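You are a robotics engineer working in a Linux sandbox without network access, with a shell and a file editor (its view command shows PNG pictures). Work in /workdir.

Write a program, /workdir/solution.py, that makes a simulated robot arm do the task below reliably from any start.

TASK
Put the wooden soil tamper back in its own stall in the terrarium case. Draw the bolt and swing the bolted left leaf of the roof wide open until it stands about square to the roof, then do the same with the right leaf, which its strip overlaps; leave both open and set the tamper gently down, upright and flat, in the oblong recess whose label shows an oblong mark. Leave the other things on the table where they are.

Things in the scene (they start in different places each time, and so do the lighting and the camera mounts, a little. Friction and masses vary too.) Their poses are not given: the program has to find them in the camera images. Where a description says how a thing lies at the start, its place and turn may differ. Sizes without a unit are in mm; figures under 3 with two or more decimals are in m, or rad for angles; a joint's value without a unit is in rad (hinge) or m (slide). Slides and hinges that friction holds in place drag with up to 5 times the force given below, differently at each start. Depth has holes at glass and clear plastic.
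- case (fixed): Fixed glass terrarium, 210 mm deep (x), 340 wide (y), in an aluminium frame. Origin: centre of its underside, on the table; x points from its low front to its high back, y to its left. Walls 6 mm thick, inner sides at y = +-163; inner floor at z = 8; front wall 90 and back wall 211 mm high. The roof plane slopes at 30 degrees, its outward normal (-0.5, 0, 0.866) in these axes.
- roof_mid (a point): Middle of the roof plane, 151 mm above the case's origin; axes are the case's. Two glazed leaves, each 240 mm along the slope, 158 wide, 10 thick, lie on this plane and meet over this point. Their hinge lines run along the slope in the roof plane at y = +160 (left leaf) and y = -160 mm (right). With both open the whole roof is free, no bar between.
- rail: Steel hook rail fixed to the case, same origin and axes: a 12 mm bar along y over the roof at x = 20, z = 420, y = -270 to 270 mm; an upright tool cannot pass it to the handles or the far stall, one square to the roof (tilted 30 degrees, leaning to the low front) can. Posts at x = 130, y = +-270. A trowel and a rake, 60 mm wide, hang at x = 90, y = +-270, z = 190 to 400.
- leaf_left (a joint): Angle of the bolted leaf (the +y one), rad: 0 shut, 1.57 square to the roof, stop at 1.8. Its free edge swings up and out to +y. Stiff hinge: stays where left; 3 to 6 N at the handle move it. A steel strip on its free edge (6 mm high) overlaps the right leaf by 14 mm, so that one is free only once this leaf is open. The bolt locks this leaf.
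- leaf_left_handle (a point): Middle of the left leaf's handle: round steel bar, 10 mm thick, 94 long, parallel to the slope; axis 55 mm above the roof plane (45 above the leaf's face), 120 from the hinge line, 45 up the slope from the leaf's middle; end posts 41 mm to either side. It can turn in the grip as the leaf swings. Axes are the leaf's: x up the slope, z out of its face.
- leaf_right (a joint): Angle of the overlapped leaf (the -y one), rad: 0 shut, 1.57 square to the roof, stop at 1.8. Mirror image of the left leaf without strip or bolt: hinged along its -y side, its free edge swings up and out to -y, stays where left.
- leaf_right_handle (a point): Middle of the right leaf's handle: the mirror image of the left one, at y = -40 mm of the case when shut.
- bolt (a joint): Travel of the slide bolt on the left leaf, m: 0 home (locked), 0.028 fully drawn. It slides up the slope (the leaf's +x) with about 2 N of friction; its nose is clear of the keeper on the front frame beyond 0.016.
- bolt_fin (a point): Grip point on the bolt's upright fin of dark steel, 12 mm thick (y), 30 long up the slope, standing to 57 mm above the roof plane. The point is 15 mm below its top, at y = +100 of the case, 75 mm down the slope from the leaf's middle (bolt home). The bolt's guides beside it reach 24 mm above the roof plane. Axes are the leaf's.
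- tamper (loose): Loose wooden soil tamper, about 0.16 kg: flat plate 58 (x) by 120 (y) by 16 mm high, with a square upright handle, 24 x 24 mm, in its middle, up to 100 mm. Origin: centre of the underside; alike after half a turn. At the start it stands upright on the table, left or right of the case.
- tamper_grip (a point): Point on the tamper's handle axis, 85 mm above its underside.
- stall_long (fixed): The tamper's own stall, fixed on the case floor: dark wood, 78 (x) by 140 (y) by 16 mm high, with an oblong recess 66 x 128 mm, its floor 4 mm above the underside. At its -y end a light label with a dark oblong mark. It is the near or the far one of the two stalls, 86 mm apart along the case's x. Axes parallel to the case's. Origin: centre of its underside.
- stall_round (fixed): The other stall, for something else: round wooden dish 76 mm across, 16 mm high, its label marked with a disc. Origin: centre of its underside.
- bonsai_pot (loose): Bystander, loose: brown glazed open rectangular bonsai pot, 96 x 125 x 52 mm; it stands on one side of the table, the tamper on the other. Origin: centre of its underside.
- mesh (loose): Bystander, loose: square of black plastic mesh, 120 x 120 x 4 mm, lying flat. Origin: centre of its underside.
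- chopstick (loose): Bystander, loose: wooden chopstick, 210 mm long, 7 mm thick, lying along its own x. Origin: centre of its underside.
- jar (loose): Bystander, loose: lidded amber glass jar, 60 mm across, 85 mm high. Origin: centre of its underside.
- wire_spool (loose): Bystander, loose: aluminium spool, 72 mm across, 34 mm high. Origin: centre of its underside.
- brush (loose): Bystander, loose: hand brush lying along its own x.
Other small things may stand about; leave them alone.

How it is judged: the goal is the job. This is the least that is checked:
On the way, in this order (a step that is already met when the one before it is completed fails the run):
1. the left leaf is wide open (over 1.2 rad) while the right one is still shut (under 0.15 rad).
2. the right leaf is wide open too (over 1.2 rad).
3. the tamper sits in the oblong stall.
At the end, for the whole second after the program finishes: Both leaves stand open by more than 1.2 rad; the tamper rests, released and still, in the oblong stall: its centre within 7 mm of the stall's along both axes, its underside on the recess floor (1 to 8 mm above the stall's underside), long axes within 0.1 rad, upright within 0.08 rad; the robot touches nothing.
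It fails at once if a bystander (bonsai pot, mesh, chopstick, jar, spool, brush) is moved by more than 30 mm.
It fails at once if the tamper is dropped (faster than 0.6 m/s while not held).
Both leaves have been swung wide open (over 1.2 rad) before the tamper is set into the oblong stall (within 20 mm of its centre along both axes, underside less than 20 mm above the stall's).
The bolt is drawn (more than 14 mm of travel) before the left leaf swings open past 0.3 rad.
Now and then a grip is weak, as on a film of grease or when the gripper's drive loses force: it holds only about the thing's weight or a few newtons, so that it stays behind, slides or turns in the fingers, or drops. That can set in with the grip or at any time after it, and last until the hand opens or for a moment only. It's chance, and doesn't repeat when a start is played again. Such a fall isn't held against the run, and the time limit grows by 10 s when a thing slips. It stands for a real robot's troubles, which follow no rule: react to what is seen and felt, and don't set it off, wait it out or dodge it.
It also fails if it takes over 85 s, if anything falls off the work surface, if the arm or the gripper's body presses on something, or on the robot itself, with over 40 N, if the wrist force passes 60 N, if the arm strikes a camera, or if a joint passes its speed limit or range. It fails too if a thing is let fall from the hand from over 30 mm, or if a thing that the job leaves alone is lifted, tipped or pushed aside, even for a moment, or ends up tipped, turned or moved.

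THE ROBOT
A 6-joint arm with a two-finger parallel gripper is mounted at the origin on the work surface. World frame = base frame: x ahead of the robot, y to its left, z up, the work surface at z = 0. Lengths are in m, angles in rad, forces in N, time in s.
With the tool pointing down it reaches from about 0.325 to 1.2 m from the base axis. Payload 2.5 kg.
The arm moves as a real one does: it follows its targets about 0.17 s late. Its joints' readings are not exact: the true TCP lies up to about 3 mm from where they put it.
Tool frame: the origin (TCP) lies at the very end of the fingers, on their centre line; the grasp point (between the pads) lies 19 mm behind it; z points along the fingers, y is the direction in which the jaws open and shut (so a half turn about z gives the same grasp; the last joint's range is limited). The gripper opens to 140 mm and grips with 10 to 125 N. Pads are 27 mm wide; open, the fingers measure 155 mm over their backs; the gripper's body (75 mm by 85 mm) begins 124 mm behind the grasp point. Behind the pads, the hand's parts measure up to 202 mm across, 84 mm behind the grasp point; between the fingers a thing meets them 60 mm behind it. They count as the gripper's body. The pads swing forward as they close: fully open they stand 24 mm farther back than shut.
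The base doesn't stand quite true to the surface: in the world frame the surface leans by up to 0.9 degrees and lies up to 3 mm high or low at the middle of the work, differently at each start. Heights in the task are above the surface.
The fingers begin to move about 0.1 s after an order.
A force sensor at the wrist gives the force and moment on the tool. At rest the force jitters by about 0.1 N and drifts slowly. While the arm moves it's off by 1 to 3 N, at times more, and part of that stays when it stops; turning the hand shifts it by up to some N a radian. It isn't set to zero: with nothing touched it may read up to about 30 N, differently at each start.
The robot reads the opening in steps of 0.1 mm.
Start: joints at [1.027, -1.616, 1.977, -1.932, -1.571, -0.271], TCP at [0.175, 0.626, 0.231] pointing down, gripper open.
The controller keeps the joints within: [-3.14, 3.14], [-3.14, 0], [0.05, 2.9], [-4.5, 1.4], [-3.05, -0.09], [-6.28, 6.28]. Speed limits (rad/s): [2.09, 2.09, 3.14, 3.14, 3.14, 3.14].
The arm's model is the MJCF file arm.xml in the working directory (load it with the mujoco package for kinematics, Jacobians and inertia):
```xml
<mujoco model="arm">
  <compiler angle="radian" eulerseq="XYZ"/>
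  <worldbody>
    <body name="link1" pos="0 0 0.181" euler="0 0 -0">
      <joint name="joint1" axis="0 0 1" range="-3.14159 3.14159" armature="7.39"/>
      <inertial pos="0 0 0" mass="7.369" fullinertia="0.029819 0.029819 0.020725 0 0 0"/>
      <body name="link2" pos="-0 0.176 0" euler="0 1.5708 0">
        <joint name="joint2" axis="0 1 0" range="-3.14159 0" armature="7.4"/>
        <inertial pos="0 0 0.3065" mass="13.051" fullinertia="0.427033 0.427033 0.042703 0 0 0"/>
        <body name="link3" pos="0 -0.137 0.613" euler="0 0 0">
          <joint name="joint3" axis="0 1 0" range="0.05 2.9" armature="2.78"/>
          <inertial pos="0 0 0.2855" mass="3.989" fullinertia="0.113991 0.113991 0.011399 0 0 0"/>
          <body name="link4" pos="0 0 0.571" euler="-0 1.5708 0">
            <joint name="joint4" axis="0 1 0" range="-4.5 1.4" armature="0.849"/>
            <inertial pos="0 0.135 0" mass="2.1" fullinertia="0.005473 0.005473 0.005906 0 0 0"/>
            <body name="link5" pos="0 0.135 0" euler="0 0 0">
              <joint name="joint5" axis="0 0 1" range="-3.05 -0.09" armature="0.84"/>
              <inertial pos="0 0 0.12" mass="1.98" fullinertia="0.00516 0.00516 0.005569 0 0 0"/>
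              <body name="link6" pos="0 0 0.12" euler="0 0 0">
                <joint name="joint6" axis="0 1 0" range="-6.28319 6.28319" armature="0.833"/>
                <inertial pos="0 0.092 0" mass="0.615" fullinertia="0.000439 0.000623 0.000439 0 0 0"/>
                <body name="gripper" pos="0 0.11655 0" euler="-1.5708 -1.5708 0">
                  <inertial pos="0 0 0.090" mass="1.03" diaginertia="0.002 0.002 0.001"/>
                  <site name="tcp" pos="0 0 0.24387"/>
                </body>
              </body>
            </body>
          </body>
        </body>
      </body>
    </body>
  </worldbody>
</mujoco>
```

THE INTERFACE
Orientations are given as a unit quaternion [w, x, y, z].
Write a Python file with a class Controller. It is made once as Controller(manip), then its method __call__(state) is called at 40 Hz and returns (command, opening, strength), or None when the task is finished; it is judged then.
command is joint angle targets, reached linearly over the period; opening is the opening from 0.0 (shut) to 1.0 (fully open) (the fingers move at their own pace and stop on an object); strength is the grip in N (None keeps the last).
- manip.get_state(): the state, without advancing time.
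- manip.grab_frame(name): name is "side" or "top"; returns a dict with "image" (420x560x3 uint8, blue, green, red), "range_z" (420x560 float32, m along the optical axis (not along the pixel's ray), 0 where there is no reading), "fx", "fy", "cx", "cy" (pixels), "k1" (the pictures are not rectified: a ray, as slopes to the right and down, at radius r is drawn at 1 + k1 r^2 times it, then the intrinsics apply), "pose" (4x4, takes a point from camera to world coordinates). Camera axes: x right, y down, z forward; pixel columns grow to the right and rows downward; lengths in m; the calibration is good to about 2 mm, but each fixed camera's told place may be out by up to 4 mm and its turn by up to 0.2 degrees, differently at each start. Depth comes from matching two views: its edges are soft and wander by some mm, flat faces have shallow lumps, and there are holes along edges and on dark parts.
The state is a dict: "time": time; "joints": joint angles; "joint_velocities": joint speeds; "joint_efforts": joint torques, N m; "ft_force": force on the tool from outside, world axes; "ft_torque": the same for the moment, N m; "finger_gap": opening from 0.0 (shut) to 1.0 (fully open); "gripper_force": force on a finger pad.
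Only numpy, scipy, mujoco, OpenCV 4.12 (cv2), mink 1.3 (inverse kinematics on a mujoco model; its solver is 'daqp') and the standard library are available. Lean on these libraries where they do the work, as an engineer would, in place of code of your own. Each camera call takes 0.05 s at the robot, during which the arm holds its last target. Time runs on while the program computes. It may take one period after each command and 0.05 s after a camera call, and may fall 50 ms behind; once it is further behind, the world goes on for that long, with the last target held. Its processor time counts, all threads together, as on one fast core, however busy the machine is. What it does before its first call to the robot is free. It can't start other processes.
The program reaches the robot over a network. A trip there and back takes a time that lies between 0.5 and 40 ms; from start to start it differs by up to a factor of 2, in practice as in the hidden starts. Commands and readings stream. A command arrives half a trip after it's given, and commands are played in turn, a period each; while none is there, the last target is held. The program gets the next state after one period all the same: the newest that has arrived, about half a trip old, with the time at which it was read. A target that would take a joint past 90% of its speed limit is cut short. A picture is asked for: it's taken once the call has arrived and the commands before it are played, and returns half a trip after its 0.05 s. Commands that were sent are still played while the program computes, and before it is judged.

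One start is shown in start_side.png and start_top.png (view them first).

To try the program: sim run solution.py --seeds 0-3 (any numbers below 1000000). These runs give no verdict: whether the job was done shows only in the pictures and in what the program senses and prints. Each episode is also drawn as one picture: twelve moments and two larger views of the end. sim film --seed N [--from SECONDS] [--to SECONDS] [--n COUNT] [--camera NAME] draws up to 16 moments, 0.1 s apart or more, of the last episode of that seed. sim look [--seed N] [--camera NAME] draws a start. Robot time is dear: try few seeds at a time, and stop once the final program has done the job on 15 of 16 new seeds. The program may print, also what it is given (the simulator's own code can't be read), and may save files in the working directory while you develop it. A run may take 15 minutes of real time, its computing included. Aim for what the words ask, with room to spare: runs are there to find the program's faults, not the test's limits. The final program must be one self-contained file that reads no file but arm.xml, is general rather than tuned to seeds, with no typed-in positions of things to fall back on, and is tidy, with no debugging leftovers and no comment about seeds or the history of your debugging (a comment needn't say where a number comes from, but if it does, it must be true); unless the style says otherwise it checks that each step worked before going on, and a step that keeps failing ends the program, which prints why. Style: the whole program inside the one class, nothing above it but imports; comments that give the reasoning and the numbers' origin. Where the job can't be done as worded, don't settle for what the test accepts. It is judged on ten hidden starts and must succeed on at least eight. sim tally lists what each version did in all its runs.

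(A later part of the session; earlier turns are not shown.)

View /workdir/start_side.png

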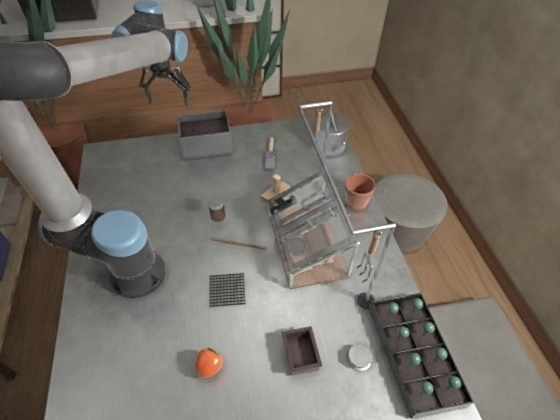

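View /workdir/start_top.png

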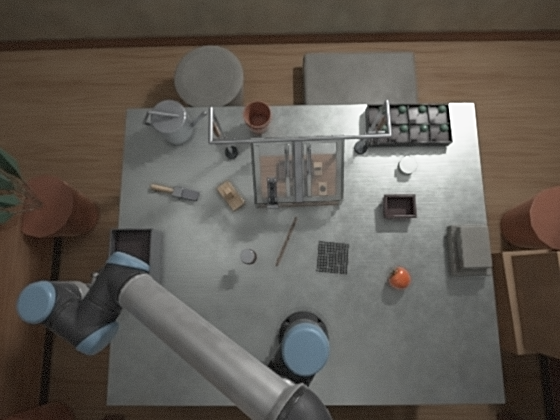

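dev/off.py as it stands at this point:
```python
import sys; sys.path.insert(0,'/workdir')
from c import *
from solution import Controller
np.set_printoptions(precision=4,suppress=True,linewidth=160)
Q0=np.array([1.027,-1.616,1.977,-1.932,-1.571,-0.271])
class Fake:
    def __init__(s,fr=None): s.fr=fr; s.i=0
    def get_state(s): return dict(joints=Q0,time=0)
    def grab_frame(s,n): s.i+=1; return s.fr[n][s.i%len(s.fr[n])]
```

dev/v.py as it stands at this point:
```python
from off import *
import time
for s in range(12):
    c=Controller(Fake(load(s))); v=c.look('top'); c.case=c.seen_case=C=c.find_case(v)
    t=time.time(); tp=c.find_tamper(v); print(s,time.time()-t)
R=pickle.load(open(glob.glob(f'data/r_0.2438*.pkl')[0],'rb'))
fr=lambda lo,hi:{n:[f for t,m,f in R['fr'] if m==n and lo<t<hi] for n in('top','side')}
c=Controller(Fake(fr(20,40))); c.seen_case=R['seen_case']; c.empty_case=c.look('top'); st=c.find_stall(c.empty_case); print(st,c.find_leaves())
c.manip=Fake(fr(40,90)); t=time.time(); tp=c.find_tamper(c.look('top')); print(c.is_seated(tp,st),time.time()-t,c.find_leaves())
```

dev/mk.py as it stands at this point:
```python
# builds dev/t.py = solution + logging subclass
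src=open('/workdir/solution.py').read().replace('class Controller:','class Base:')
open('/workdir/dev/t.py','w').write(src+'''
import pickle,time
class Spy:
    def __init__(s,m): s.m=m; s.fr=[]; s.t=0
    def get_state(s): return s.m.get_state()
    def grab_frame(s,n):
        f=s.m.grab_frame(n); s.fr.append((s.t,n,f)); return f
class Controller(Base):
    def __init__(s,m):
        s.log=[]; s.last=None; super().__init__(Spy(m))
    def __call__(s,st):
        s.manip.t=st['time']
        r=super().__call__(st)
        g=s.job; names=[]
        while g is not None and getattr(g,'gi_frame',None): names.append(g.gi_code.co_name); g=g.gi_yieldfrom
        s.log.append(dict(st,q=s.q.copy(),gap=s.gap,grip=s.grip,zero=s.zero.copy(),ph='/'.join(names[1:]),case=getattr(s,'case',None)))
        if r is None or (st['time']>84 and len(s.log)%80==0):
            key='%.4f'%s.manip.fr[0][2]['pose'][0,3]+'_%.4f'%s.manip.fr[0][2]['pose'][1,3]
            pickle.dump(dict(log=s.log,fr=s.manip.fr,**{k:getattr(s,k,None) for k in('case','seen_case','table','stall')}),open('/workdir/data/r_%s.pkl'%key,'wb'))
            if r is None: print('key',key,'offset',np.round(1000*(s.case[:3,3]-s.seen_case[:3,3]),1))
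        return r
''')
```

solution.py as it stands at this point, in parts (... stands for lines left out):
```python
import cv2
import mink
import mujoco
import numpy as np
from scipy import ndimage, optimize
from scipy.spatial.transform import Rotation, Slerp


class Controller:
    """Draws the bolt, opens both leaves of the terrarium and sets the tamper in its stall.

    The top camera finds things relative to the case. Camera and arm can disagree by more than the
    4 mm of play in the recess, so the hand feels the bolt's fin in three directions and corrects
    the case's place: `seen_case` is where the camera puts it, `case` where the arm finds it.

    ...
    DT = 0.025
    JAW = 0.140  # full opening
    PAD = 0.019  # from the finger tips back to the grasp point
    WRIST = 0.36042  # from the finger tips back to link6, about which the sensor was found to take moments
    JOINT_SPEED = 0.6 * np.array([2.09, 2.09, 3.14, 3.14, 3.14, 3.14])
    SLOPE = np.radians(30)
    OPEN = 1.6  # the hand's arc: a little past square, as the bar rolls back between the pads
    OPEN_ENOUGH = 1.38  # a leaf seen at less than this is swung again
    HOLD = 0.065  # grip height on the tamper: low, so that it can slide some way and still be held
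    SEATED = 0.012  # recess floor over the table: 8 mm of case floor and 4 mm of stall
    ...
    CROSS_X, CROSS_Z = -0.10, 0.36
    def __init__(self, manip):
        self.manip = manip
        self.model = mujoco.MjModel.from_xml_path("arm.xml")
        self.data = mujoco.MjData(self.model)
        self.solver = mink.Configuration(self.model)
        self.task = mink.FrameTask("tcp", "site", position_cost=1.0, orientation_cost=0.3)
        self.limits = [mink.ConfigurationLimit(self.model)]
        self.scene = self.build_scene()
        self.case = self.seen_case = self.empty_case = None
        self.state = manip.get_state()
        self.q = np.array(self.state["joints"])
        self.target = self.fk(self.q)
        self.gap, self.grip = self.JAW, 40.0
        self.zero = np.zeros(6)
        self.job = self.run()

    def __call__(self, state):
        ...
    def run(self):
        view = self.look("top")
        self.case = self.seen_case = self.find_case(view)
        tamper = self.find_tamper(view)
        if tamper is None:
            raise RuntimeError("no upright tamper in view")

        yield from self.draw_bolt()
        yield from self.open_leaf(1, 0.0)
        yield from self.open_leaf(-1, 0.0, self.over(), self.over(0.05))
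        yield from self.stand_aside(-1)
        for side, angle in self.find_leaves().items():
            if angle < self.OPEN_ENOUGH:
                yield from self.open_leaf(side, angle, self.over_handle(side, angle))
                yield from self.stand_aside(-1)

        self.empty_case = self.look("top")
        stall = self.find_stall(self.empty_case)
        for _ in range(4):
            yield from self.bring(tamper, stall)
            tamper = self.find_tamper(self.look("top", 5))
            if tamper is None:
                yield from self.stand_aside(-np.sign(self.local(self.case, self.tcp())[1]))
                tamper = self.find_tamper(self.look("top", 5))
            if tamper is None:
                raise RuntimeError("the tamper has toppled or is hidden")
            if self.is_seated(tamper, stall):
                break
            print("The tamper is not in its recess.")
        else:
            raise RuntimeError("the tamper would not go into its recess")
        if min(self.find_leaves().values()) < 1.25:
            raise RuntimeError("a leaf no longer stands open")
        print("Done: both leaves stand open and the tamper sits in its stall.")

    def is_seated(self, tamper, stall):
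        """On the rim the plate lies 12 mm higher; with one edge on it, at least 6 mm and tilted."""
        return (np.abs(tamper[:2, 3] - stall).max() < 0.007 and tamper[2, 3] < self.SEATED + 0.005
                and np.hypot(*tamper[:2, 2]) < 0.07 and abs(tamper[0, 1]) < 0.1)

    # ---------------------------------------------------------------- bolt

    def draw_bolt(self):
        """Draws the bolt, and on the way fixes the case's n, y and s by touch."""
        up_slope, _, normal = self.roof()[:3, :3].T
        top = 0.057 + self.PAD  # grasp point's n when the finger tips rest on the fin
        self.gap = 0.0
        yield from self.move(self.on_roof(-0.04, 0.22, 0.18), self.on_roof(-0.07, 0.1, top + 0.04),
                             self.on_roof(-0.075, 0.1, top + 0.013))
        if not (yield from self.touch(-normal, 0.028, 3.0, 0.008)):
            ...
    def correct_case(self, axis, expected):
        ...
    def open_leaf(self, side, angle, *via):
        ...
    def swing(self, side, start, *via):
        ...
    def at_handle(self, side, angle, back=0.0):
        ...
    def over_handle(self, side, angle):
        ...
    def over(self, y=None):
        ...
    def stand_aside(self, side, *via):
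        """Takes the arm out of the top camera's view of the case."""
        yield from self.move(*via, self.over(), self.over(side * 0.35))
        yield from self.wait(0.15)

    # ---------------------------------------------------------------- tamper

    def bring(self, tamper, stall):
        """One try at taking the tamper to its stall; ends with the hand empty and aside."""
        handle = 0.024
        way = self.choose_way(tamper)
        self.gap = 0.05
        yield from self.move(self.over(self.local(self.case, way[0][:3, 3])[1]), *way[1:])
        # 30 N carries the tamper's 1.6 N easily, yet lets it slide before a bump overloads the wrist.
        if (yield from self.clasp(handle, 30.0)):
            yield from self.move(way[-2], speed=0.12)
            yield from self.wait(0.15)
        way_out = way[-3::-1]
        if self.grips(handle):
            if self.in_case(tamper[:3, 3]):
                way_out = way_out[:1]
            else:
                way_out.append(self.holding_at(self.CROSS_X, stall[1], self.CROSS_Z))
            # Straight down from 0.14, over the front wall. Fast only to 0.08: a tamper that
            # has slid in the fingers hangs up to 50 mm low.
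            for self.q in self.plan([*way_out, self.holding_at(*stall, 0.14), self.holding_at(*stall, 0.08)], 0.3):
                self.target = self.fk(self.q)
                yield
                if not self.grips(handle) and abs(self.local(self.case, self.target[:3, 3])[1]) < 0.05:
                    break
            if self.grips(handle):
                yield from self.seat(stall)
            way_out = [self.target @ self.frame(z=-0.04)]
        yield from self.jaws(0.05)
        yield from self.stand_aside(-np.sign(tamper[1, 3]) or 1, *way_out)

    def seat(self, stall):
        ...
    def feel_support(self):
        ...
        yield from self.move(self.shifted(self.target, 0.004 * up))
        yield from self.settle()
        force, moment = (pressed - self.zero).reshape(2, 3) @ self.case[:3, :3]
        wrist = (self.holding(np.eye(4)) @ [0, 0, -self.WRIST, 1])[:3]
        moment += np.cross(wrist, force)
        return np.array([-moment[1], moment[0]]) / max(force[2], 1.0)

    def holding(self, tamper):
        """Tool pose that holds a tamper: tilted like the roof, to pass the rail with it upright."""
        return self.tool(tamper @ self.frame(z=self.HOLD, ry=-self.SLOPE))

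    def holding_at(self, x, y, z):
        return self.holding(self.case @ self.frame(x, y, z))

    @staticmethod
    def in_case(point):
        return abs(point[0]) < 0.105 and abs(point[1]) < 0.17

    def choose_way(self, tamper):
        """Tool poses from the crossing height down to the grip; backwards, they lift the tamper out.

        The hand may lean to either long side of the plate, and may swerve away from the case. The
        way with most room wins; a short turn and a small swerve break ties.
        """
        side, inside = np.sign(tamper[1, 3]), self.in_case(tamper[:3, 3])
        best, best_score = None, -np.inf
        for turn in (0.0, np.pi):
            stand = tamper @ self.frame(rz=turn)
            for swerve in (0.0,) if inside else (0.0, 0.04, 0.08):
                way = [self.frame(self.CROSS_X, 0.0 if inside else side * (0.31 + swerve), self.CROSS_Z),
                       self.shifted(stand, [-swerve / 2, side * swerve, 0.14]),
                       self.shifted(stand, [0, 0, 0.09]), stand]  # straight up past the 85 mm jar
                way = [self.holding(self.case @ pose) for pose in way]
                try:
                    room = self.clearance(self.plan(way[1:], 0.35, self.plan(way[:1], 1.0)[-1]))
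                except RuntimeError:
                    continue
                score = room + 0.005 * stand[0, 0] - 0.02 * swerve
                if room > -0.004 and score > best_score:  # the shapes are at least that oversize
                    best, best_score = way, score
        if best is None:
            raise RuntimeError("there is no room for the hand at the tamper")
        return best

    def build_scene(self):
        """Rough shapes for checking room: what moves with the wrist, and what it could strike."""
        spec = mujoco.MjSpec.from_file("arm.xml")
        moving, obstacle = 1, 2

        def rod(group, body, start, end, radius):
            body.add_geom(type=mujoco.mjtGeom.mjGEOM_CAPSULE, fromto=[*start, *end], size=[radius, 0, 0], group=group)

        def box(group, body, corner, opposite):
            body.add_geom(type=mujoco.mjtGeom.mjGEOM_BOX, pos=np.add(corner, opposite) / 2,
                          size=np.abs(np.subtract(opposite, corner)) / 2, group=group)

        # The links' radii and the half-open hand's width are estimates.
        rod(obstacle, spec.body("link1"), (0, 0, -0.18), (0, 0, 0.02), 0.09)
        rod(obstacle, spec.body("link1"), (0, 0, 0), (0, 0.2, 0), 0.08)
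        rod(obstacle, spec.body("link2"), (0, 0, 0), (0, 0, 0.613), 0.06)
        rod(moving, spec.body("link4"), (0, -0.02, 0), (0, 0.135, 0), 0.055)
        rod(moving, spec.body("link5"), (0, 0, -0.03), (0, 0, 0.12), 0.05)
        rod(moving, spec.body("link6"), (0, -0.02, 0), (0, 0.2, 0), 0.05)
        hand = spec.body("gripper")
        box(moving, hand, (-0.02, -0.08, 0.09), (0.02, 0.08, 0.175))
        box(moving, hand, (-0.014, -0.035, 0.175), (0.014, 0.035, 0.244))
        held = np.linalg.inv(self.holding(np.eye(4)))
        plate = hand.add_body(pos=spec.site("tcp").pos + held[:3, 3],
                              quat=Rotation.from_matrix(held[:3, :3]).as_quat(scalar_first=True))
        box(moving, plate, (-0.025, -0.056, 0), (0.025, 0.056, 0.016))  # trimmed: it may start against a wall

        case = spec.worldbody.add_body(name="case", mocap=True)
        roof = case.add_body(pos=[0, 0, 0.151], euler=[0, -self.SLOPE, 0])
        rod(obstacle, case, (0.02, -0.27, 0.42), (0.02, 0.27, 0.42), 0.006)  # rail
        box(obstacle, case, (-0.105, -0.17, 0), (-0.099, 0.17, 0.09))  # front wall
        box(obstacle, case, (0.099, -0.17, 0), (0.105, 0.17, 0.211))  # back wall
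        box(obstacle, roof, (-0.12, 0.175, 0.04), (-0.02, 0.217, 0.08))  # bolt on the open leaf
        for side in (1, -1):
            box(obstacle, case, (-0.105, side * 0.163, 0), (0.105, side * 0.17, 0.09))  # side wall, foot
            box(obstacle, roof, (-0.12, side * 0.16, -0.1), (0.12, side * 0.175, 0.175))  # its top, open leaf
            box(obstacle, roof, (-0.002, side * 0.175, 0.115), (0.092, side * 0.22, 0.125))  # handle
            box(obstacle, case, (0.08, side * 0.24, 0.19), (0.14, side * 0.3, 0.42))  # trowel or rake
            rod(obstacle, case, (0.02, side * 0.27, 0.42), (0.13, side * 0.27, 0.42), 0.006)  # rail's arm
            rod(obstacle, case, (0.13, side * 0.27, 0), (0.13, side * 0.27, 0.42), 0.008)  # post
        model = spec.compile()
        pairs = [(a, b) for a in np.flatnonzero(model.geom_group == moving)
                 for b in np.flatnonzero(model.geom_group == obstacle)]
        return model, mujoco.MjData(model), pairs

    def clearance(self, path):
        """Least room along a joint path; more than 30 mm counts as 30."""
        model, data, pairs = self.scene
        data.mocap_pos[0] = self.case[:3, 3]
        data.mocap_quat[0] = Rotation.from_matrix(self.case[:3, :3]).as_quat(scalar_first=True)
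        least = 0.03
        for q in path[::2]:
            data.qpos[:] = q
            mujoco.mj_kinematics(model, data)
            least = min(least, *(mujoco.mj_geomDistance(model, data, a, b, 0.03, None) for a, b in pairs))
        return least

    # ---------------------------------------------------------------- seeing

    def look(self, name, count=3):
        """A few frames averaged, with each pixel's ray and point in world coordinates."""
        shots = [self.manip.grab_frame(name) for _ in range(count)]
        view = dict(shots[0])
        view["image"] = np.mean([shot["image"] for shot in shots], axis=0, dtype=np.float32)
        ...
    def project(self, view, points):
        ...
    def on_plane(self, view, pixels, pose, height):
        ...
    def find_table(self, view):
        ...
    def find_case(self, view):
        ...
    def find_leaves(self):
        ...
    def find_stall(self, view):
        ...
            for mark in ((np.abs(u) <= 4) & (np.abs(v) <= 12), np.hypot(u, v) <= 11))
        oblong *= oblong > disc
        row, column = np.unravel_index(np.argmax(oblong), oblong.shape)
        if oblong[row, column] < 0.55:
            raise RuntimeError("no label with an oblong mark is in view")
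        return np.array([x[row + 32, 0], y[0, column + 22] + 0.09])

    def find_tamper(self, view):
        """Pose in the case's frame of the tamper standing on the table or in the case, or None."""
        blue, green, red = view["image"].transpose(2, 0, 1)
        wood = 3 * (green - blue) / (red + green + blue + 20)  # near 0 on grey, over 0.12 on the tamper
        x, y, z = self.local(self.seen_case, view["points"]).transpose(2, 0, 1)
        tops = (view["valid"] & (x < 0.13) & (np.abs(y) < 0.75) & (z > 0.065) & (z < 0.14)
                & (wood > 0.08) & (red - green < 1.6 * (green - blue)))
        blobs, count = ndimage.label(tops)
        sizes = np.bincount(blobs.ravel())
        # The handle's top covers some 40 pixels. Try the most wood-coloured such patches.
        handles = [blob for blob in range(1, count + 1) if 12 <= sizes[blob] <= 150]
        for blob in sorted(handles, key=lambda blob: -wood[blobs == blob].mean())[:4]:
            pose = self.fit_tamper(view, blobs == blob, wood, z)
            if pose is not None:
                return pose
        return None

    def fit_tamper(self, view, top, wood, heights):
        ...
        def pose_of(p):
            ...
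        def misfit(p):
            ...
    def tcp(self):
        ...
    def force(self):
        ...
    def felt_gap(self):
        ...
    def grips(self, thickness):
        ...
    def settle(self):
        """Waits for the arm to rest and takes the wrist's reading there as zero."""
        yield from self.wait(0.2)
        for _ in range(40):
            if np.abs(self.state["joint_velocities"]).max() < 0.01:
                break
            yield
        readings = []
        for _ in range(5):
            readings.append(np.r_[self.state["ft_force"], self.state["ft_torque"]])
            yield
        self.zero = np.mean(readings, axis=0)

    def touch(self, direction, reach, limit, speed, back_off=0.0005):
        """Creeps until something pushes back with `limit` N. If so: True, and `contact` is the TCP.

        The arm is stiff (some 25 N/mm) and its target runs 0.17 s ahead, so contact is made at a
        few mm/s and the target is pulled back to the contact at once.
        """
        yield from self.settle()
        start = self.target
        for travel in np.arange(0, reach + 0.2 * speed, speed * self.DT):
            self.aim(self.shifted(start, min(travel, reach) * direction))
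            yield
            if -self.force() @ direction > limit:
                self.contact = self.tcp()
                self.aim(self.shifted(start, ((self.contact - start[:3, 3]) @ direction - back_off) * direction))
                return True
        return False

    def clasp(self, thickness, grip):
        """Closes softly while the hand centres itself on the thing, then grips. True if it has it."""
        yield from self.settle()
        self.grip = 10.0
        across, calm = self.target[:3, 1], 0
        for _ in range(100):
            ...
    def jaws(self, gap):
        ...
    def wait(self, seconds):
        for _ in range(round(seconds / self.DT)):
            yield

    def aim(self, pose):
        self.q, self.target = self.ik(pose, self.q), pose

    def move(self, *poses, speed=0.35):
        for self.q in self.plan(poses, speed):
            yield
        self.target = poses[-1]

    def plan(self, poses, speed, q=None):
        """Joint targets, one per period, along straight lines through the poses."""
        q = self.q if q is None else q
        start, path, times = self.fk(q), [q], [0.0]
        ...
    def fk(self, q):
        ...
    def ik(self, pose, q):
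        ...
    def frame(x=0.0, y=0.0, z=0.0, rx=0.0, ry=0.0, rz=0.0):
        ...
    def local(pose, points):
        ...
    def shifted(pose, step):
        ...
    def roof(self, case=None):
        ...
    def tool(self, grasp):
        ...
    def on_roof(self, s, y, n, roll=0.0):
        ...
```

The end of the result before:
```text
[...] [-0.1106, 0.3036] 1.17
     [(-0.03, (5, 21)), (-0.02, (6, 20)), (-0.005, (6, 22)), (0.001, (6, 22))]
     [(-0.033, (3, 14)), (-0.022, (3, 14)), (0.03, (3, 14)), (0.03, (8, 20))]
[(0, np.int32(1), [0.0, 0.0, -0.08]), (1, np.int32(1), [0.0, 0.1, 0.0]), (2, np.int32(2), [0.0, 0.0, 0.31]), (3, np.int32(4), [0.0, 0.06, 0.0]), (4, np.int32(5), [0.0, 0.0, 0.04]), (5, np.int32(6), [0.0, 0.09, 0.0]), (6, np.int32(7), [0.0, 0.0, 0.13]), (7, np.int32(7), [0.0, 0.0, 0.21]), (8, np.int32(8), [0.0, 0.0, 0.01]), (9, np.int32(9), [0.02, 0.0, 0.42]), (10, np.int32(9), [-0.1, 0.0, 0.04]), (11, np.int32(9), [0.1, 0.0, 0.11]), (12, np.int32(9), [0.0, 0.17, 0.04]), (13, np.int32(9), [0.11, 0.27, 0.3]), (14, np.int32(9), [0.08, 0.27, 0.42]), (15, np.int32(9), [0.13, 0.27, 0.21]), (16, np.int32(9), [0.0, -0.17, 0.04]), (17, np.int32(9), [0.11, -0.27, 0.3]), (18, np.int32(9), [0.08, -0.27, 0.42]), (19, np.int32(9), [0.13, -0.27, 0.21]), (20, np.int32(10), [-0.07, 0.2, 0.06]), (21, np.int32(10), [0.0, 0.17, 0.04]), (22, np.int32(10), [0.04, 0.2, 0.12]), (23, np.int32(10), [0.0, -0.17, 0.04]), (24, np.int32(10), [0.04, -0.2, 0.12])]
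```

```bash
cd /workdir; sed -i '/print("fit"/d' solution.py; cat > dev/mk2.py <<'E'
src=open('/workdir/solution.py').read().replace('class Controller:','class Base:')
open('/workdir/dev/t2.py','w').write(src+'''
class Controller(Base):
    def __call__(s,st):
        v=s.look('top'); s.case=s.seen_case=C=s.find_case(v); t=s.find_tamper(v)
        print('D',*np.round([C[0,3],C[1,3],np.arctan2(C[1,0],C[0,0]),t[0,3],t[1,3],np.arctan2(t[1,0],t[0,0])],4))
''')
E
python dev/mk2.py; sim run dev/t2.py --seeds 12-39 | grep -E " D |Error" > dev/starts.txt; cat > dev/r3.py <<'E'
from off import *
D=[list(map(float,l.split()[1:])) for l in open('dev/starts.txt')]
for s in range(12):
    c=Controller(Fake(load(s))); v=c.look('top'); c.case=c.seen_case=C=c.find_case(v); t=c.find_tamper(v)
    D.insert(s,[C[0,3],C[1,3],np.arctan2(C[1,0],C[0,0]),t[0,3],t[1,3],np.arctan2(t[1,0],t[0,0])])
np.save('dev/D.npy',D)
for i,d in enumerate(D):
    c.case=c.frame(d[0],d[1],rz=d[2]); tp=c.frame(d[3],d[4],rz=d[5]); c.q=Q0; c.q=c.plan([c.on_roof(.04,.35,.23),c.on_roof(.04,-.35,.23)],1)[-1]
    try: w=c.choose_way(tp); r=c.clearance(c.plan(w[1:],.35,c.plan(w[:1],1)[-1]))
    except RuntimeError: r=None
    print(i,np.round(d,3),(c.case@tp)[:2,3].round(3),round(d[2]+d[5],2),r)
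E
python dev/r3.py
```

```text
0 [ 0.588  0.068 -0.148  0.002 -0.44  -0.56 ] [ 0.525 -0.368] -0.71 0.03
1 [ 0.519 -0.048  0.138 -0.069  0.486  0.855] [0.384 0.424] 0.99 0.03
2 [ 0.567 -0.092 -0.123 -0.15  -0.236  0.274] [ 0.388 -0.308] 0.15 0.006029335909171094
3 [ 0.52  -0.013  0.026 -0.045  0.372  0.683] [0.466 0.357] 0.71 0.03
4 [ 0.573  0.006 -0.125 -0.044 -0.275 -0.128] [ 0.495 -0.262] -0.25 0.009370305688135181
5 [ 0.547  0.089 -0.065 -0.067  0.376  0.408] [0.505 0.468] 0.34 0.020224313385357094
6 [ 0.642  0.054 -0.03  -0.047 -0.41  -0.352] [ 0.583 -0.355] -0.38 0.03
7 [ 0.572  0.155 -0.081 -0.06  -0.427 -0.163] [ 0.478 -0.266] -0.24 0.03
8 [ 0.589  0.063  0.083 -0.184 -0.442 -0.735] [ 0.442 -0.392] -0.65 0.03
9 [ 0.619 -0.019  0.079 -0.113 -0.358  0.738] [ 0.535 -0.385] 0.82 0.03
10 [ 0.6    0.05  -0.111 -0.021 -0.421 -0.396] [ 0.533 -0.366] -0.51 0.03
11 [ 0.53   0.045 -0.139 -0.081 -0.482  1.532] [ 0.383 -0.422] 1.39 0.03
12 [ 0.632  0.075 -0.1   -0.119 -0.432 -0.482] [ 0.47  -0.343] -0.58 0.03
13 [ 0.619  0.137 -0.069 -0.008 -0.386 -0.496] [ 0.585 -0.248] -0.56 0.03
14 [ 0.61  -0.012  0.114 -0.026  0.392  1.352] [0.54  0.375] 1.47 0.03
15 [ 0.596  0.155 -0.135 -0.043 -0.428 -1.264] [ 0.496 -0.263] -1.4 0.03
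16 [ 0.602  0.052 -0.046 -0.199 -0.28  -1.373] [ 0.391 -0.218] -1.42 0.03
17 [ 0.61  -0.029 -0.031 -0.057 -0.295 -1.641] [ 0.544 -0.322] -1.67 0.03
18 [ 0.553 -0.038 -0.128 -0.096 -0.421  0.956] [ 0.405 -0.443] 0.83 0.03
19 [ 0.515 -0.057 -0.131 -0.004  0.341  1.279] [0.556 0.281] 1.15 None
20 [ 0.623  0.041  0.009 -0.156 -0.353 -0.083] [ 0.471 -0.313] -0.07 0.03
21 [ 0.498 -0.101 -0.124 -0.052  0.363  0.569] [0.491 0.265] 0.44 0.03
22 [ 0.589 -0.031  0.046 -0.128  0.318  0.947] [0.446 0.281] 0.99 0.03
23 [ 0.503 -0.084 -0.121 -0.042 -0.363  1.217] [ 0.418 -0.44 ] 1.1 0.03
24 [ 0.636  0.076  0.001 -0.235 -0.505 -0.059] [ 0.402 -0.429] -0.06 0.03
25 [ 0.474  0.056 -0.035 -0.035 -0.418  0.847] [ 0.425 -0.36 ] 0.81 0.03
26 [ 0.59  -0.026  0.065 -0.018  0.371  0.321] [0.547 0.343] 0.39 0.03
27 [ 0.643  0.078 -0.052 -0.176 -0.541  0.467] [ 0.439 -0.453] 0.42 0.03
28 [ 0.591 -0.005 -0.137 -0.272  0.381 -0.254] [0.374 0.41 ] -0.39 0.03
29 [ 0.616  0.005  0.105 -0.105  0.338 -1.29 ] [0.476 0.33 ] -1.19 0.03
30 [ 0.501 -0.023  0.031 -0.02   0.358 -0.271] [0.47  0.335] -0.24 0.026699645752881064
31 [ 0.621 -0.041 -0.009 -0.222 -0.348  1.232] [ 0.396 -0.388] 1.22 0.03
32 [ 0.547  0.09  -0.056 -0.018 -0.34   0.079] [ 0.51  -0.249] 0.02 0.03
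33 [ 0.515 -0.015 -0.074 -0.115 -0.312  0.194] [ 0.378 -0.319] 0.12 0.03
34 [ 0.561  0.087 -0.138  0.017 -0.464  1.438] [ 0.514 -0.375] 1.3 0.03
35 [ 0.587 -0.002  0.138 -0.131  0.391  0.443] [0.403 0.367] 0.58 0.03
36 [ 0.578 -0.    -0.028 -0.055  0.298 -1.037] [0.531 0.3  ] -1.07 0.03
37 [ 0.514 -0.016  0.062 -0.01  -0.268  0.071] [ 0.521 -0.284] 0.13 None
38 [ 0.596 -0.022  0.039 -0.191 -0.431  1.107] [ 0.422 -0.46 ] 1.15 0.03
39 [ 0.498 -0.083 -0.057 -0.098  0.548  1.392] [0.431 0.47 ] 1.33 0.03
```

```bash
cd /workdir; cat > dev/v.py <<'E'
from off import *
out=[]
for k,lo,hi in(('0.2438',20,40),('0.2438',40,90),('0.2561',20,40),('0.2534',20,40)):
    R=pickle.load(open(glob.glob(f'data/r_{k}*.pkl')[0],'rb'))
    fr={n:[f for t,m,f in R['fr'] if m==n and lo<t<hi] for n in('top','side')}; t=[t for t,m,f in R['fr'] if lo<t<hi][0]
    c=Controller(Fake(fr)); l=[l for l in R['log'] if l['time']>=t][0]; T=c.fk(l['joints']); col=[]
    for n in fr:
        v=c.look(n); z,y=np.mgrid[-.3:.03:.0007,-.12:.12:.0007]; P=np.dstack([y*0,y,z])@T[:3,:3].T+T[:3,3]-(R['case'][:3,3]-R['seen_case'][:3,3])*(n=='top')
        im=np.clip(cv2.remap(v['image'],c.project(v,P),None,cv2.INTER_CUBIC)*1.4,0,255).astype('u1')
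        g=lambda a:abs((a+.01)%.02-.01)<.00036
        im[g(z)&(np.indices(z.shape)[1]%4==0)]=(0,255,0); im[g(y)&(np.indices(z.shape)[0]%4==0)]=(0,255,0); col.append(im)
    out.append(np.vstack(col))
cv2.imwrite('pics/a.png',np.hstack(out))
E
python dev/v.py
```

View /workdir/pics/a.png

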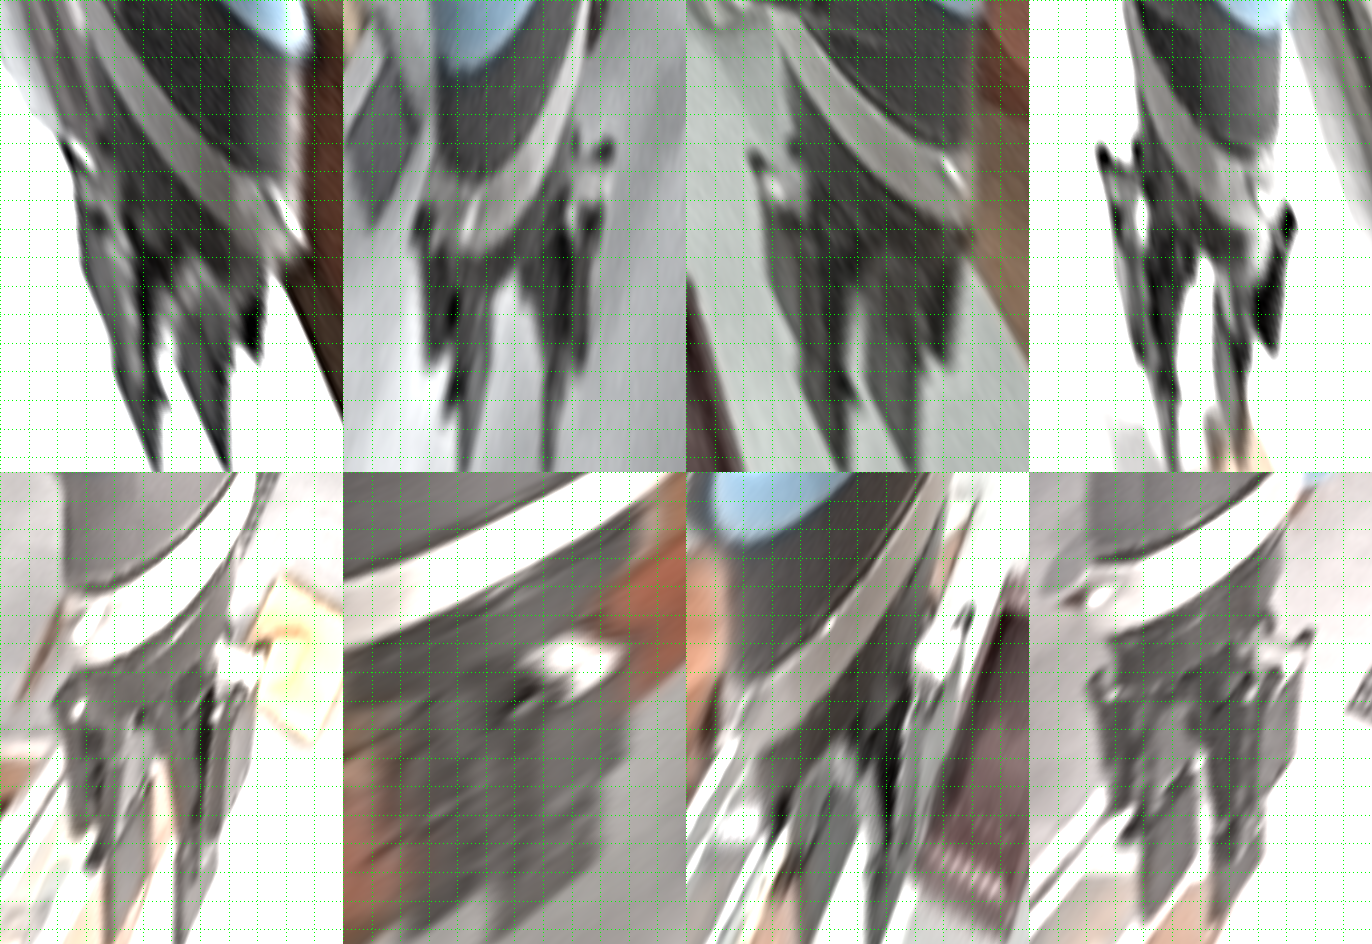

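```bash
cd /workdir; cat > dev/ed.py <<'E'
s=open('solution.py').read()
def rep(a,b):
    global s
    assert s.count(a)==1,a
    s=s.replace(a,b)
def between(a,b,new):
    global s
    i=s.index(a); j=s.index(b,i); s=s[:i]+new+s[j:]
between('''        for _ in range(4):
            yield from self.bring''','''        if min(self.find_leaves()''','''        for _ in range(5):
            room, way = self.choose_way(tamper)
            inside = self.in_case(tamper[:3, 3])
            shift = self.choose_shift(view, tamper) if room < self.ROOM and not inside else None
            if shift:
                print("The tamper stands too close to the case; moving it clear first.")
                way_out = yield from self.shift(*shift)
            elif room > 0:
                way_out = yield from self.bring(way, stall, inside)
            else:
                raise RuntimeError("there is no room for the hand at the tamper")
            yield from self.jaws(self.SPREAD)

            # Look from the side of the case that the tamper did not come from, then from the other.
            side = -1 if tamper[1, 3] > 0 else 1
            for side, via in ((side, way_out), (-side, [])):
                yield from self.stand_aside(side, *via)
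                view = self.look("top", 5)
                tamper = self.find_tamper(view)
                if tamper is not None:
                    break
            else:
                raise RuntimeError("the tamper has toppled or is hidden")
            if self.is_seated(tamper, stall):
                break
        else:
            raise RuntimeError("the tamper would not go into its recess")
''')
between('    def is_seated','    # ---------------------------------------------------------------- bolt','''    def is_seated(self, tamper, stall):
        """Flat and this low, this near the stall, it can only be in the recess.

        On the rim the plate lies 12 mm higher; with one edge on it, 6 mm higher and tilted by 0.1
        rad or more. Sideways the depth picture wanders by some mm, hence the wider bound.
        """
        return (np.abs(tamper[:2, 3] - stall).max() < 0.012 and tamper[2, 3] < self.SEATED + 0.005
                and np.hypot(*tamper[:2, 2]) < 0.08 and abs(tamper[0, 1]) < 0.15)

''')
rep('''    SEATED =''','''    HANDLE = 0.024
    SPREAD = 0.044  # opening around the tamper's handle, 10 mm to spare on either side
    ROOM = 0.012  # least room asked of a way past the case
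    SEATED =''')
between('    def bring(','    def seat(','''    def take(self, way):
        """Goes down a way to the tamper and grips it. True if the fingers have it."""
        self.gap = self.SPREAD
        yield from self.move(self.over(self.local(self.case, way[0][:3, 3])[1]), *way)
        # 30 N carries the tamper's 1.6 N easily, yet lets it slide before a bump overloads the wrist.
        return (yield from self.clasp(self.HANDLE, 30.0))

    def lost(self):
        return not self.grips(self.HANDLE)

    def bring(self, way, stall, inside):
        """One try at setting the tamper in its stall. Returns the empty hand's way out."""
        if (yield from self.take(way)):
            yield from self.move(way[-2], speed=0.12)
            yield from self.wait(0.15)
        if self.lost():
            print("The tamper stayed behind.")
            return way[-2::-1]
        carry = [way[1]] if inside else [way[1], way[0], self.holding_at(self.CROSS_X, stall[1], self.CROSS_Z)]
        # Straight down from 0.14, over the front wall. Fast only to 0.08: a tamper that has slid
        # in the fingers hangs up to 50 mm low. An emptied hand keeps to the checked way until it
        # is between the leaves, but must not go on down, as the tamper may have fallen there.
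        yield from self.move(*carry, self.holding_at(*stall, 0.14), self.holding_at(*stall, 0.08), speed=0.3,
                             until=lambda: self.lost() and abs(self.local(self.case, self.tcp())[1]) < 0.1)
        if not self.lost():
            yield from self.seat(stall)
        if self.lost():
            print("The tamper slipped from the fingers.")
        return [self.target @ self.frame(z=-0.04)]

    def shift(self, way, carry, way_out):
        """Sets the tamper down a little farther off. Returns the empty hand's way out."""
        if not (yield from self.take(way)):
            return way[::-1]
        yield from self.move(*carry, speed=0.1, until=self.lost)
        if self.lost():
            return [self.target @ self.frame(z=-0.08), way[0]]
        yield from self.touch(-self.case[:3, 2], 0.024, 3.0, 0.012)
        return way_out

''')
between('    def holding(self','    def holding_at','''    def holding(self, tamper, tilt=SLOPE):
        """Tool pose that holds a tamper. Tilted like the roof, the hand passes the rail with it upright."""
        return self.tool(tamper @ self.frame(z=self.HOLD, ry=-tilt))

''')
between('    def choose_way','    def build_scene','''    def choose_way(self, tamper):
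        """Room, and tool poses from the crossing height down to the grip; backwards they lift it out.

        The hand may lean to either long side of the plate, and may swerve away from the case. The
        way with most room wins; a short turn and a small swerve break ties.
        """
        side, inside = np.sign(tamper[1, 3]), self.in_case(tamper[:3, 3])
        options = []
        for turn in (0.0, np.pi):
            stand = tamper @ self.frame(rz=turn)
            for swerve in (0.0,) if inside else (0.0, 0.04, 0.08):
                way = [self.frame(self.CROSS_X, 0.0 if inside else side * (0.31 + swerve), self.CROSS_Z),
                       self.shifted(stand, [-swerve / 2, side * swerve, 0.14]),
                       self.shifted(stand, [0, 0, 0.09]), stand]  # straight up past the 85 mm jar
                way = [self.holding(self.case @ pose) for pose in way]
                room = self.room_along(way)
                options.append((room + 0.005 * stand[0, 0] - 0.02 * swerve, room, way))
        return max(options, key=lambda option: option[0])[1:]

    def choose_shift(self, view, tamper):
        """Ways in, across and out that move a cramped tamper to a free spot nearby, or None.

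        For this the hand may take any two faces of the square handle, at any of three tilts.
        """
        side, turn = np.sign(tamper[1, 3]), np.arctan2(tamper[1, 0], tamper[0, 0])
        things = self.find_things(view, tamper)
        high = self.holding_at(self.CROSS_X, side * 0.39, self.CROSS_Z)

        def holding(pose, grip, lift=0.0, back=0.0):
            return self.holding(self.case @ pose @ self.frame(z=lift, rz=grip[0]), grip[1]) @ self.frame(z=-back)

        def way_in(pose, grip):
            return [high, holding(pose, grip, back=0.12), holding(pose, grip)]

        def is_free(pose, height):
            x, y, z = np.abs(self.local(pose, things)).T
            return not np.any((x < 0.029 + 0.015) & (y < 0.06 + 0.015) & (z >= height))

        grips = [(quarter * np.pi / 2, tilt) for tilt in np.radians([30, 45, 15]) for quarter in range(4)]
        grips = [grip for grip in grips if self.room_along(way_in(tamper, grip)) > self.ROOM]
        steps = sorted(((-x, side * y) for x in (0, 0.05, 0.1) for y in (0, 0.05, 0.1, 0.15)), key=np.linalg.norm)
        for step in steps if grips else []:
            for twist in (0.0, -((turn + np.pi / 2) % np.pi - np.pi / 2)):  # as it stands, or square to the case
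                track = [self.shifted(tamper, [*np.multiply(step, share), 0]) @ self.frame(rz=twist * share)
                         for share in np.linspace(0, 1, 6)]
                goal = track[-1]
                # It travels 40 mm up, so on the way only things over 25 mm count.
                if not (is_free(goal, 0.0) and all(is_free(pose, 0.025) for pose in track)):
                    continue
                if self.choose_way(goal)[0] < 2 * self.ROOM:
                    continue
                for grip in grips:
                    way, way_out = way_in(tamper, grip), way_in(goal, grip)[::-1]
                    carry = [holding(tamper, grip, 0.04), holding(goal, grip, 0.04), holding(goal, grip, 0.012)]
                    if self.room_along(way + carry + way_out) > self.ROOM:
                        return way, carry, way_out[1:]
        return None

    def room_along(self, poses):
        """Least room along a way; more than 30 mm counts as 30, and -1 means out of reach."""
        try:
            path = self.plan(poses[1:], 0.35, self.plan([self.over(), poses[0]], 1.0)[-1])
        except RuntimeError:
            return -1.0
        model, data, pairs = self.scene
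        data.mocap_pos[0] = self.case[:3, 3]
        data.mocap_quat[0] = Rotation.from_matrix(self.case[:3, :3]).as_quat(scalar_first=True)
        least = 0.03
        for q in path[::2]:
            data.qpos[:] = q
            mujoco.mj_kinematics(model, data)
            least = min(least, *(mujoco.mj_geomDistance(model, data, a, b, 0.03, None) for a, b in pairs))
        return least

''')
between('    def clearance(','    # ---------------------------------------------------------------- seeing','')
rep("# The links' radii and the half-open hand's width are estimates.","# The links' radii and the half-open hand's width are estimated from camera pictures.")
rep('''(0, -0.02, 0), (0, 0.2, 0), 0.05)
''','''(0, -0.02, 0), (0, 0.11, 0), 0.056)
''')
rep('''        box(moving, hand, (-0.02, -0.08, 0.09), (0.02, 0.08, 0.175))
        box(moving, hand, (-0.014, -0.035, 0.175), (0.014, 0.035, 0.244))
''','''        box(moving, hand, (-0.038, -0.043, 0.0), (0.038, 0.043, 0.101))
        box(moving, hand, (-0.02, -0.068, 0.07), (0.02, 0.068, 0.175))
        box(moving, hand, (-0.014, -0.035, 0.175), (0.014, 0.035, 0.244))
''')
rep("(-0.025, -0.056, 0), (0.025, 0.056, 0.016))  # trimmed: it may start against a wall","(-0.022, -0.053, 0), (0.022, 0.053, 0.016))  # trimmed: it may start against a wall")
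rep('''    def move(self, *poses, speed=0.35):
        for self.q in self.plan(poses, speed):
            yield
''','''    def move(self, *poses, speed=0.35, until=lambda: False):
        for q in self.plan(poses, speed):
            if until():
                self.target = self.fk(self.q)
                return
            self.q = q
            yield
''')
rep('''    def find_tamper(''','''    def find_things(self, view, tamper):
        """Points, in the case's frame, of whatever else is on the table.

        Mesh and chopstick are too flat for the depth picture, but show as thin dark lines.
        """
        points = self.local(self.seen_case, view["points"])
        thin = cv2.morphologyEx(np.log(view["image"].mean(axis=2) + 10), cv2.MORPH_BLACKHAT, np.ones((5, 5))) > 0.2
        raised = ndimage.binary_opening(view["valid"] & (points[..., 2] > 0.008), np.ones((2, 2)))
        points = points[view["valid"] & (thin | raised) & (np.abs(points[..., 2] - 0.09) < 0.11)]
        x, y, _ = np.abs(self.local(tamper, points)).T
        return points[(x > 0.029 + 0.02) | (y > 0.06 + 0.02)]

    def find_tamper(''')
rep("self.case = self.seen_case = self.empty_case = None","self.case = self.seen_case = self.empty_case = self.contact = None")
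open('solution.py','w').write(s)
E
python dev/ed.py
cat > dev/r3.py <<'E'
from off import *
import time
D=list(np.load('dev/D.npy')); c=Controller(Fake()); c.find_things=lambda v,t:np.array([[x,y,.09] for x in np.arange(-.1,.11,.02) for y in(-.17,.17)])
rng=np.random.default_rng(1)
for i in range(150):
    C=[rng.uniform(.46,.66),rng.uniform(-.12,.16),rng.uniform(-.15,.15)]
    while 1:
        tp=np.linalg.inv(c.frame(C[0],C[1],rz=C[2]))@c.frame(rng.uniform(.36,.6),rng.choice([-1,1])*rng.uniform(.21,.48))
        if tp[0,3]<.04 and(abs(tp[1,3])>.26 or (abs(tp[1,3])>.23 and tp[0,3]<-.15)): break
    D.append(C+[tp[0,3],tp[1,3],rng.uniform(-1.57,1.57)])
for i,d in enumerate(D):
    c.case=c.frame(d[0],d[1],rz=d[2]); tp=c.frame(d[3],d[4],rz=d[5]); c.q=Q0;c.target=c.fk(Q0)
    def go(*p): c.q=c.plan(p,1)[-1]; c.target=p[-1]
    try:
        ph='bolt'; go(c.on_roof(-0.04, 0.22, 0.18), c.on_roof(-0.07, 0.1, .116),c.on_roof(-0.075, 0.1, .089),c.on_roof(-.095,.1,.055),c.on_roof(-0.075, 0.1, 0.11))
        ph='L'; go(c.at_handle(1,0,.055),*[c.at_handle(1,a) for a in np.linspace(0,1.6,6)],c.at_handle(1,1.6,.055))
        ph='R'; go(c.over(),c.over(.05),c.at_handle(-1,0,.055),*[c.at_handle(-1,a) for a in np.linspace(0,1.6,6)],c.at_handle(-1,1.6,.055)); go(c.over(),c.over(-.35))
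        ph='way'; r,w=c.choose_way(tp)
        if r<c.ROOM:
            t=time.time(); sh=c.choose_shift(None,tp); print(i,np.round(d,3),round(r,3),sh and np.round(sh[1][-1][:3,3]-sh[0][-1][:3,3],3),round(time.time()-t,1))
        else:
            ph='carry'; go(c.over(c.local(c.case,w[0][:3,3])[1]),*w)
            for sx in(.043,-.043):
                r=c.room_along([w[1],w[0],c.holding_at(c.CROSS_X,0,c.CROSS_Z),c.holding_at(sx,0,.14),c.holding_at(sx,0,.012)])
                if r<.012: print(i,'carry',np.round(d,3),sx,r)
    except RuntimeError as e: print(i,ph,e,np.round(d,3))
E
python dev/r3.py
```

```text
1 carry [ 0.519 -0.048  0.138 -0.069  0.486  0.855] -0.043 0.0
4 [ 0.573  0.006 -0.125 -0.044 -0.275 -0.128] 0.0 [-0.006 -0.05   0.012] 0.5
7 carry [ 0.572  0.155 -0.081 -0.06  -0.427 -0.163] -0.043 0.0
9 carry [ 0.619 -0.019  0.079 -0.113 -0.358  0.738] -0.043 0.0
15 carry [ 0.596  0.155 -0.135 -0.043 -0.428 -1.264] -0.043 0.0
17 carry [ 0.61  -0.029 -0.031 -0.057 -0.295 -1.641] -0.043 0.0
19 [ 0.515 -0.057 -0.131 -0.004  0.341  1.279] -0.016 [-0.055  0.004  0.012] 1.0
20 carry [ 0.623  0.041  0.009 -0.156 -0.353 -0.083] -0.043 0.0
21 carry [ 0.498 -0.101 -0.124 -0.052  0.363  0.569] -0.043 0.0
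22 carry [ 0.589 -0.031  0.046 -0.128  0.318  0.947] -0.043 0.0
25 carry [ 0.474  0.056 -0.035 -0.035 -0.418  0.847] -0.043 0.0
27 carry [ 0.643  0.078 -0.052 -0.176 -0.541  0.467] -0.043 0.0
30 carry [ 0.501 -0.023  0.031 -0.02   0.358 -0.271] -0.043 0.0
33 carry [ 0.515 -0.015 -0.074 -0.115 -0.312  0.194] -0.043 0.0
36 carry [ 0.578 -0.    -0.028 -0.055  0.298 -1.037] -0.043 0.0
37 [ 0.514 -0.016  0.062 -0.01  -0.268  0.071] -0.003 [ 0.003 -0.05   0.012] 0.7
41 carry [ 0.526  0.101 -0.059 -0.037 -0.35  -0.304] -0.043 0.0
44 [ 0.483  0.055  0.083  0.027  0.278 -1.374] -0.006 [-0.05  -0.004  0.012] 0.8
45 carry [ 0.588  0.119  0.028 -0.179 -0.461  0.034] -0.043 0.0
46 carry [ 0.611 -0.079  0.096 -0.038  0.507 -0.968] -0.043 0.0
49 carry [ 0.653 -0.078 -0.005 -0.154  0.469  1.316] -0.043 0.0
52 [ 0.481  0.057 -0.036 -0.029  0.323  0.974] -0.024 [-0.058 -0.002  0.012] 1.4
53 carry [ 0.528  0.032 -0.091 -0.078 -0.32   0.826] -0.043 0.0
54 carry [ 0.6   -0.084 -0.037 -0.127 -0.311 -0.138] -0.043 0.0
57 carry [ 0.615  0.102  0.078 -0.15  -0.488  0.001] -0.043 0.0
58 [ 0.475  0.017 -0.086 -0.112  0.321  0.895] -0.006 [-0.008 -0.003  0.012] 0.6
62 [ 0.539  0.143 -0.09   0.034  0.275 -0.44 ] -0.016 None 0.4
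64 carry [ 0.517  0.09  -0.017 -0.098 -0.546 -1.517] -0.043 0.0
65 carry [ 0.521  0.16  -0.071 -0.036 -0.502 -1.169] -0.043 0.0
66 [ 0.505  0.037 -0.034  0.032  0.406  0.73 ] -0.02 [0.002 0.05  0.012] 0.6
68 carry [ 0.568  0.097  0.009 -0.05  -0.46  -1.072] -0.043 0.0
70 carry [ 0.469 -0.071 -0.092 -0.018  0.403  1.436] -0.043 0.009107577407873657
72 carry [ 0.532 -0.094  0.03  -0.098  0.378 -0.665] -0.043 0.0
74 [ 0.491 -0.012 -0.144 -0.074 -0.27  -0.268] 0.0 [-0.007 -0.049  0.012] 0.4
75 carry [ 0.553  0.128 -0.055 -0.189  0.333  0.796] -0.043 0.0
79 bolt a pose is out of the arm's reach [ 0.465 -0.102  0.139 -0.     0.465  0.18 ]
81 carry [ 0.471 -0.012  0.018  0.032 -0.306  1.404] -0.043 0.006342689584545813
83 carry [ 0.657 -0.119 -0.04  -0.294  0.339 -0.717] -0.043 0.0
84 carry [ 0.575  0.106 -0.07  -0.111 -0.526 -1.172] -0.043 0.0
85 carry [ 0.621  0.113 -0.097 -0.157 -0.481 -0.066] -0.043 0.0
86 carry [ 0.568 -0.06   0.084 -0.174 -0.383  0.048] -0.043 0.0
87 carry [ 0.521 -0.071 -0.004 -0.069 -0.274 -1.454] -0.043 0.0
89 carry [ 0.492  0.004 -0.018  0.013  0.389 -0.93 ] -0.043 0.0
90 carry [ 0.531  0.032 -0.022 -0.13  -0.506  0.601] -0.043 0.0
95 carry [ 0.655 -0.072  0.034 -0.274  0.349  1.544] -0.043 0.0
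101 carry [ 0.504 -0.073  0.125 -0.003  0.437  1.338] -0.043 0.0
102 bolt a pose is out of the arm's reach [ 0.46  -0.075  0.066  0.03   0.544 -0.741]
104 [ 0.514  0.055  0.091 -0.107  0.267 -0.137] -0.013 [-0.005  0.05   0.012] 1.0
107 [0.572 0.098 0.129 0.039 0.324 0.551] -0.013 [-0.104 -0.015  0.012] 1.8
109 carry [ 0.477 -0.016 -0.052  0.021 -0.429 -1.137] -0.043 0.0
116 carry [ 0.564 -0.084  0.007 -0.071  0.35  -0.206] -0.043 0.0
117 carry [ 0.634 -0.013  0.001 -0.051 -0.26   0.708] -0.043 0.0
118 [ 0.557  0.1   -0.042 -0.081  0.34   1.303] 0.003 [-0.009 -0.007  0.012] 0.6
122 carry [ 0.59  -0.017  0.019 -0.004  0.476  1.366] -0.043 0.0
123 carry [ 0.578  0.021 -0.139 -0.237  0.301  1.118] -0.043 0.0
125 carry [ 0.582  0.114 -0.084 -0.038 -0.472 -0.173] -0.043 0.0
126 carry [ 0.576  0.108 -0.085  0.024 -0.588 -0.076] -0.043 0.0
129 [ 0.507  0.118  0.064 -0.079  0.319  1.359] 0.002 [-0.009 -0.008  0.012] 0.5
131 carry [ 0.532  0.032  0.031 -0.005  0.418  1.054] -0.043 0.0
133 carry [ 0.649  0.105 -0.064 -0.253  0.279  1.142] -0.043 0.0
134 carry [ 0.489  0.121 -0.02  -0.059  0.282 -1.459] -0.043 0.0
135 bolt a pose is out of the arm's reach [ 0.467 -0.107  0.111  0.032  0.531 -0.57 ]
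138 carry [ 0.488  0.09   0.062 -0.062  0.341 -0.525] -0.043 0.0
140 carry [ 0.576 -0.1    0.037 -0.046 -0.269  1.002] -0.043 0.0
143 carry [ 0.55   0.139 -0.129 -0.192  0.296 -1.109] -0.043 0.0
144 carry [ 0.655 -0.046  0.118 -0.046  0.269 -1.54 ] -0.043 0.0
146 carry [ 0.502 -0.001  0.066  0.012 -0.466  0.548] -0.043 0.0
147 [ 0.472  0.114  0.142 -0.053  0.333  0.759] 0.0 [-0.007  0.049  0.012] 1.0
149 bolt a pose is out of the arm's reach [ 0.468 -0.083  0.092  0.031 -0.313  0.487]
150 carry [ 0.461  0.023  0.068 -0.1   -0.367 -0.777] -0.043 -0.0006008529815174912
153 carry [ 0.509 -0.059 -0.051 -0.104 -0.284  0.59 ] -0.043 0.0
154 carry [ 0.528  0.14   0.108 -0.064  0.286 -0.816] -0.043 0.0
156 carry [ 0.597 -0.061  0.029 -0.097  0.305 -1.173] -0.043 0.0
158 carry [ 0.611  0.06   0.018 -0.081  0.385 -0.292] -0.043 0.0
160 carry [ 0.523  0.156  0.006 -0.051 -0.453  0.9  ] -0.043 0.0
161 bolt a pose is out of the arm's reach [ 0.471 -0.057  0.098 -0.041  0.396  1.529]
163 carry [ 0.521  0.056 -0.046 -0.032 -0.39   0.317] -0.043 0.0
166 carry [ 0.65  -0.062 -0.007 -0.051 -0.393  0.101] -0.043 0.0
167 carry [ 0.472  0.049 -0.075 -0.085  0.322 -0.176] -0.043 0.006684446880051292
168 [ 0.473 -0.016  0.109 -0.006  0.316  0.336] 0.003 [-0.004 -0.001  0.012] 0.5
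169 carry [ 0.51   0.036  0.081 -0.114 -0.394 -0.429] -0.043 0.0
171 carry [ 0.507  0.08  -0.003  0.016 -0.544 -0.837] -0.043 0.0
174 carry [ 0.532  0.118 -0.047 -0.098 -0.354  1.12 ] -0.043 0.0
176 [ 0.552  0.037 -0.054  0.021  0.414  0.49 ] -0.022 [-0.002  0.049  0.012] 0.7
178 [ 0.625  0.006  0.099 -0.064  0.261 -0.823] 0.0 None 0.2
180 carry [ 0.512 -0.086 -0.14  -0.101 -0.291 -0.24 ] -0.043 0.0
183 [ 0.506  0.089  0.138 -0.053  0.278 -0.397] 0.002 [-0.007  0.05   0.012] 0.6
188 carry [ 0.52  -0.046 -0.049 -0.059  0.308 -0.742] -0.043 0.0
189 carry [ 0.637  0.141 -0.103 -0.111 -0.589  0.504] -0.043 0.0
```

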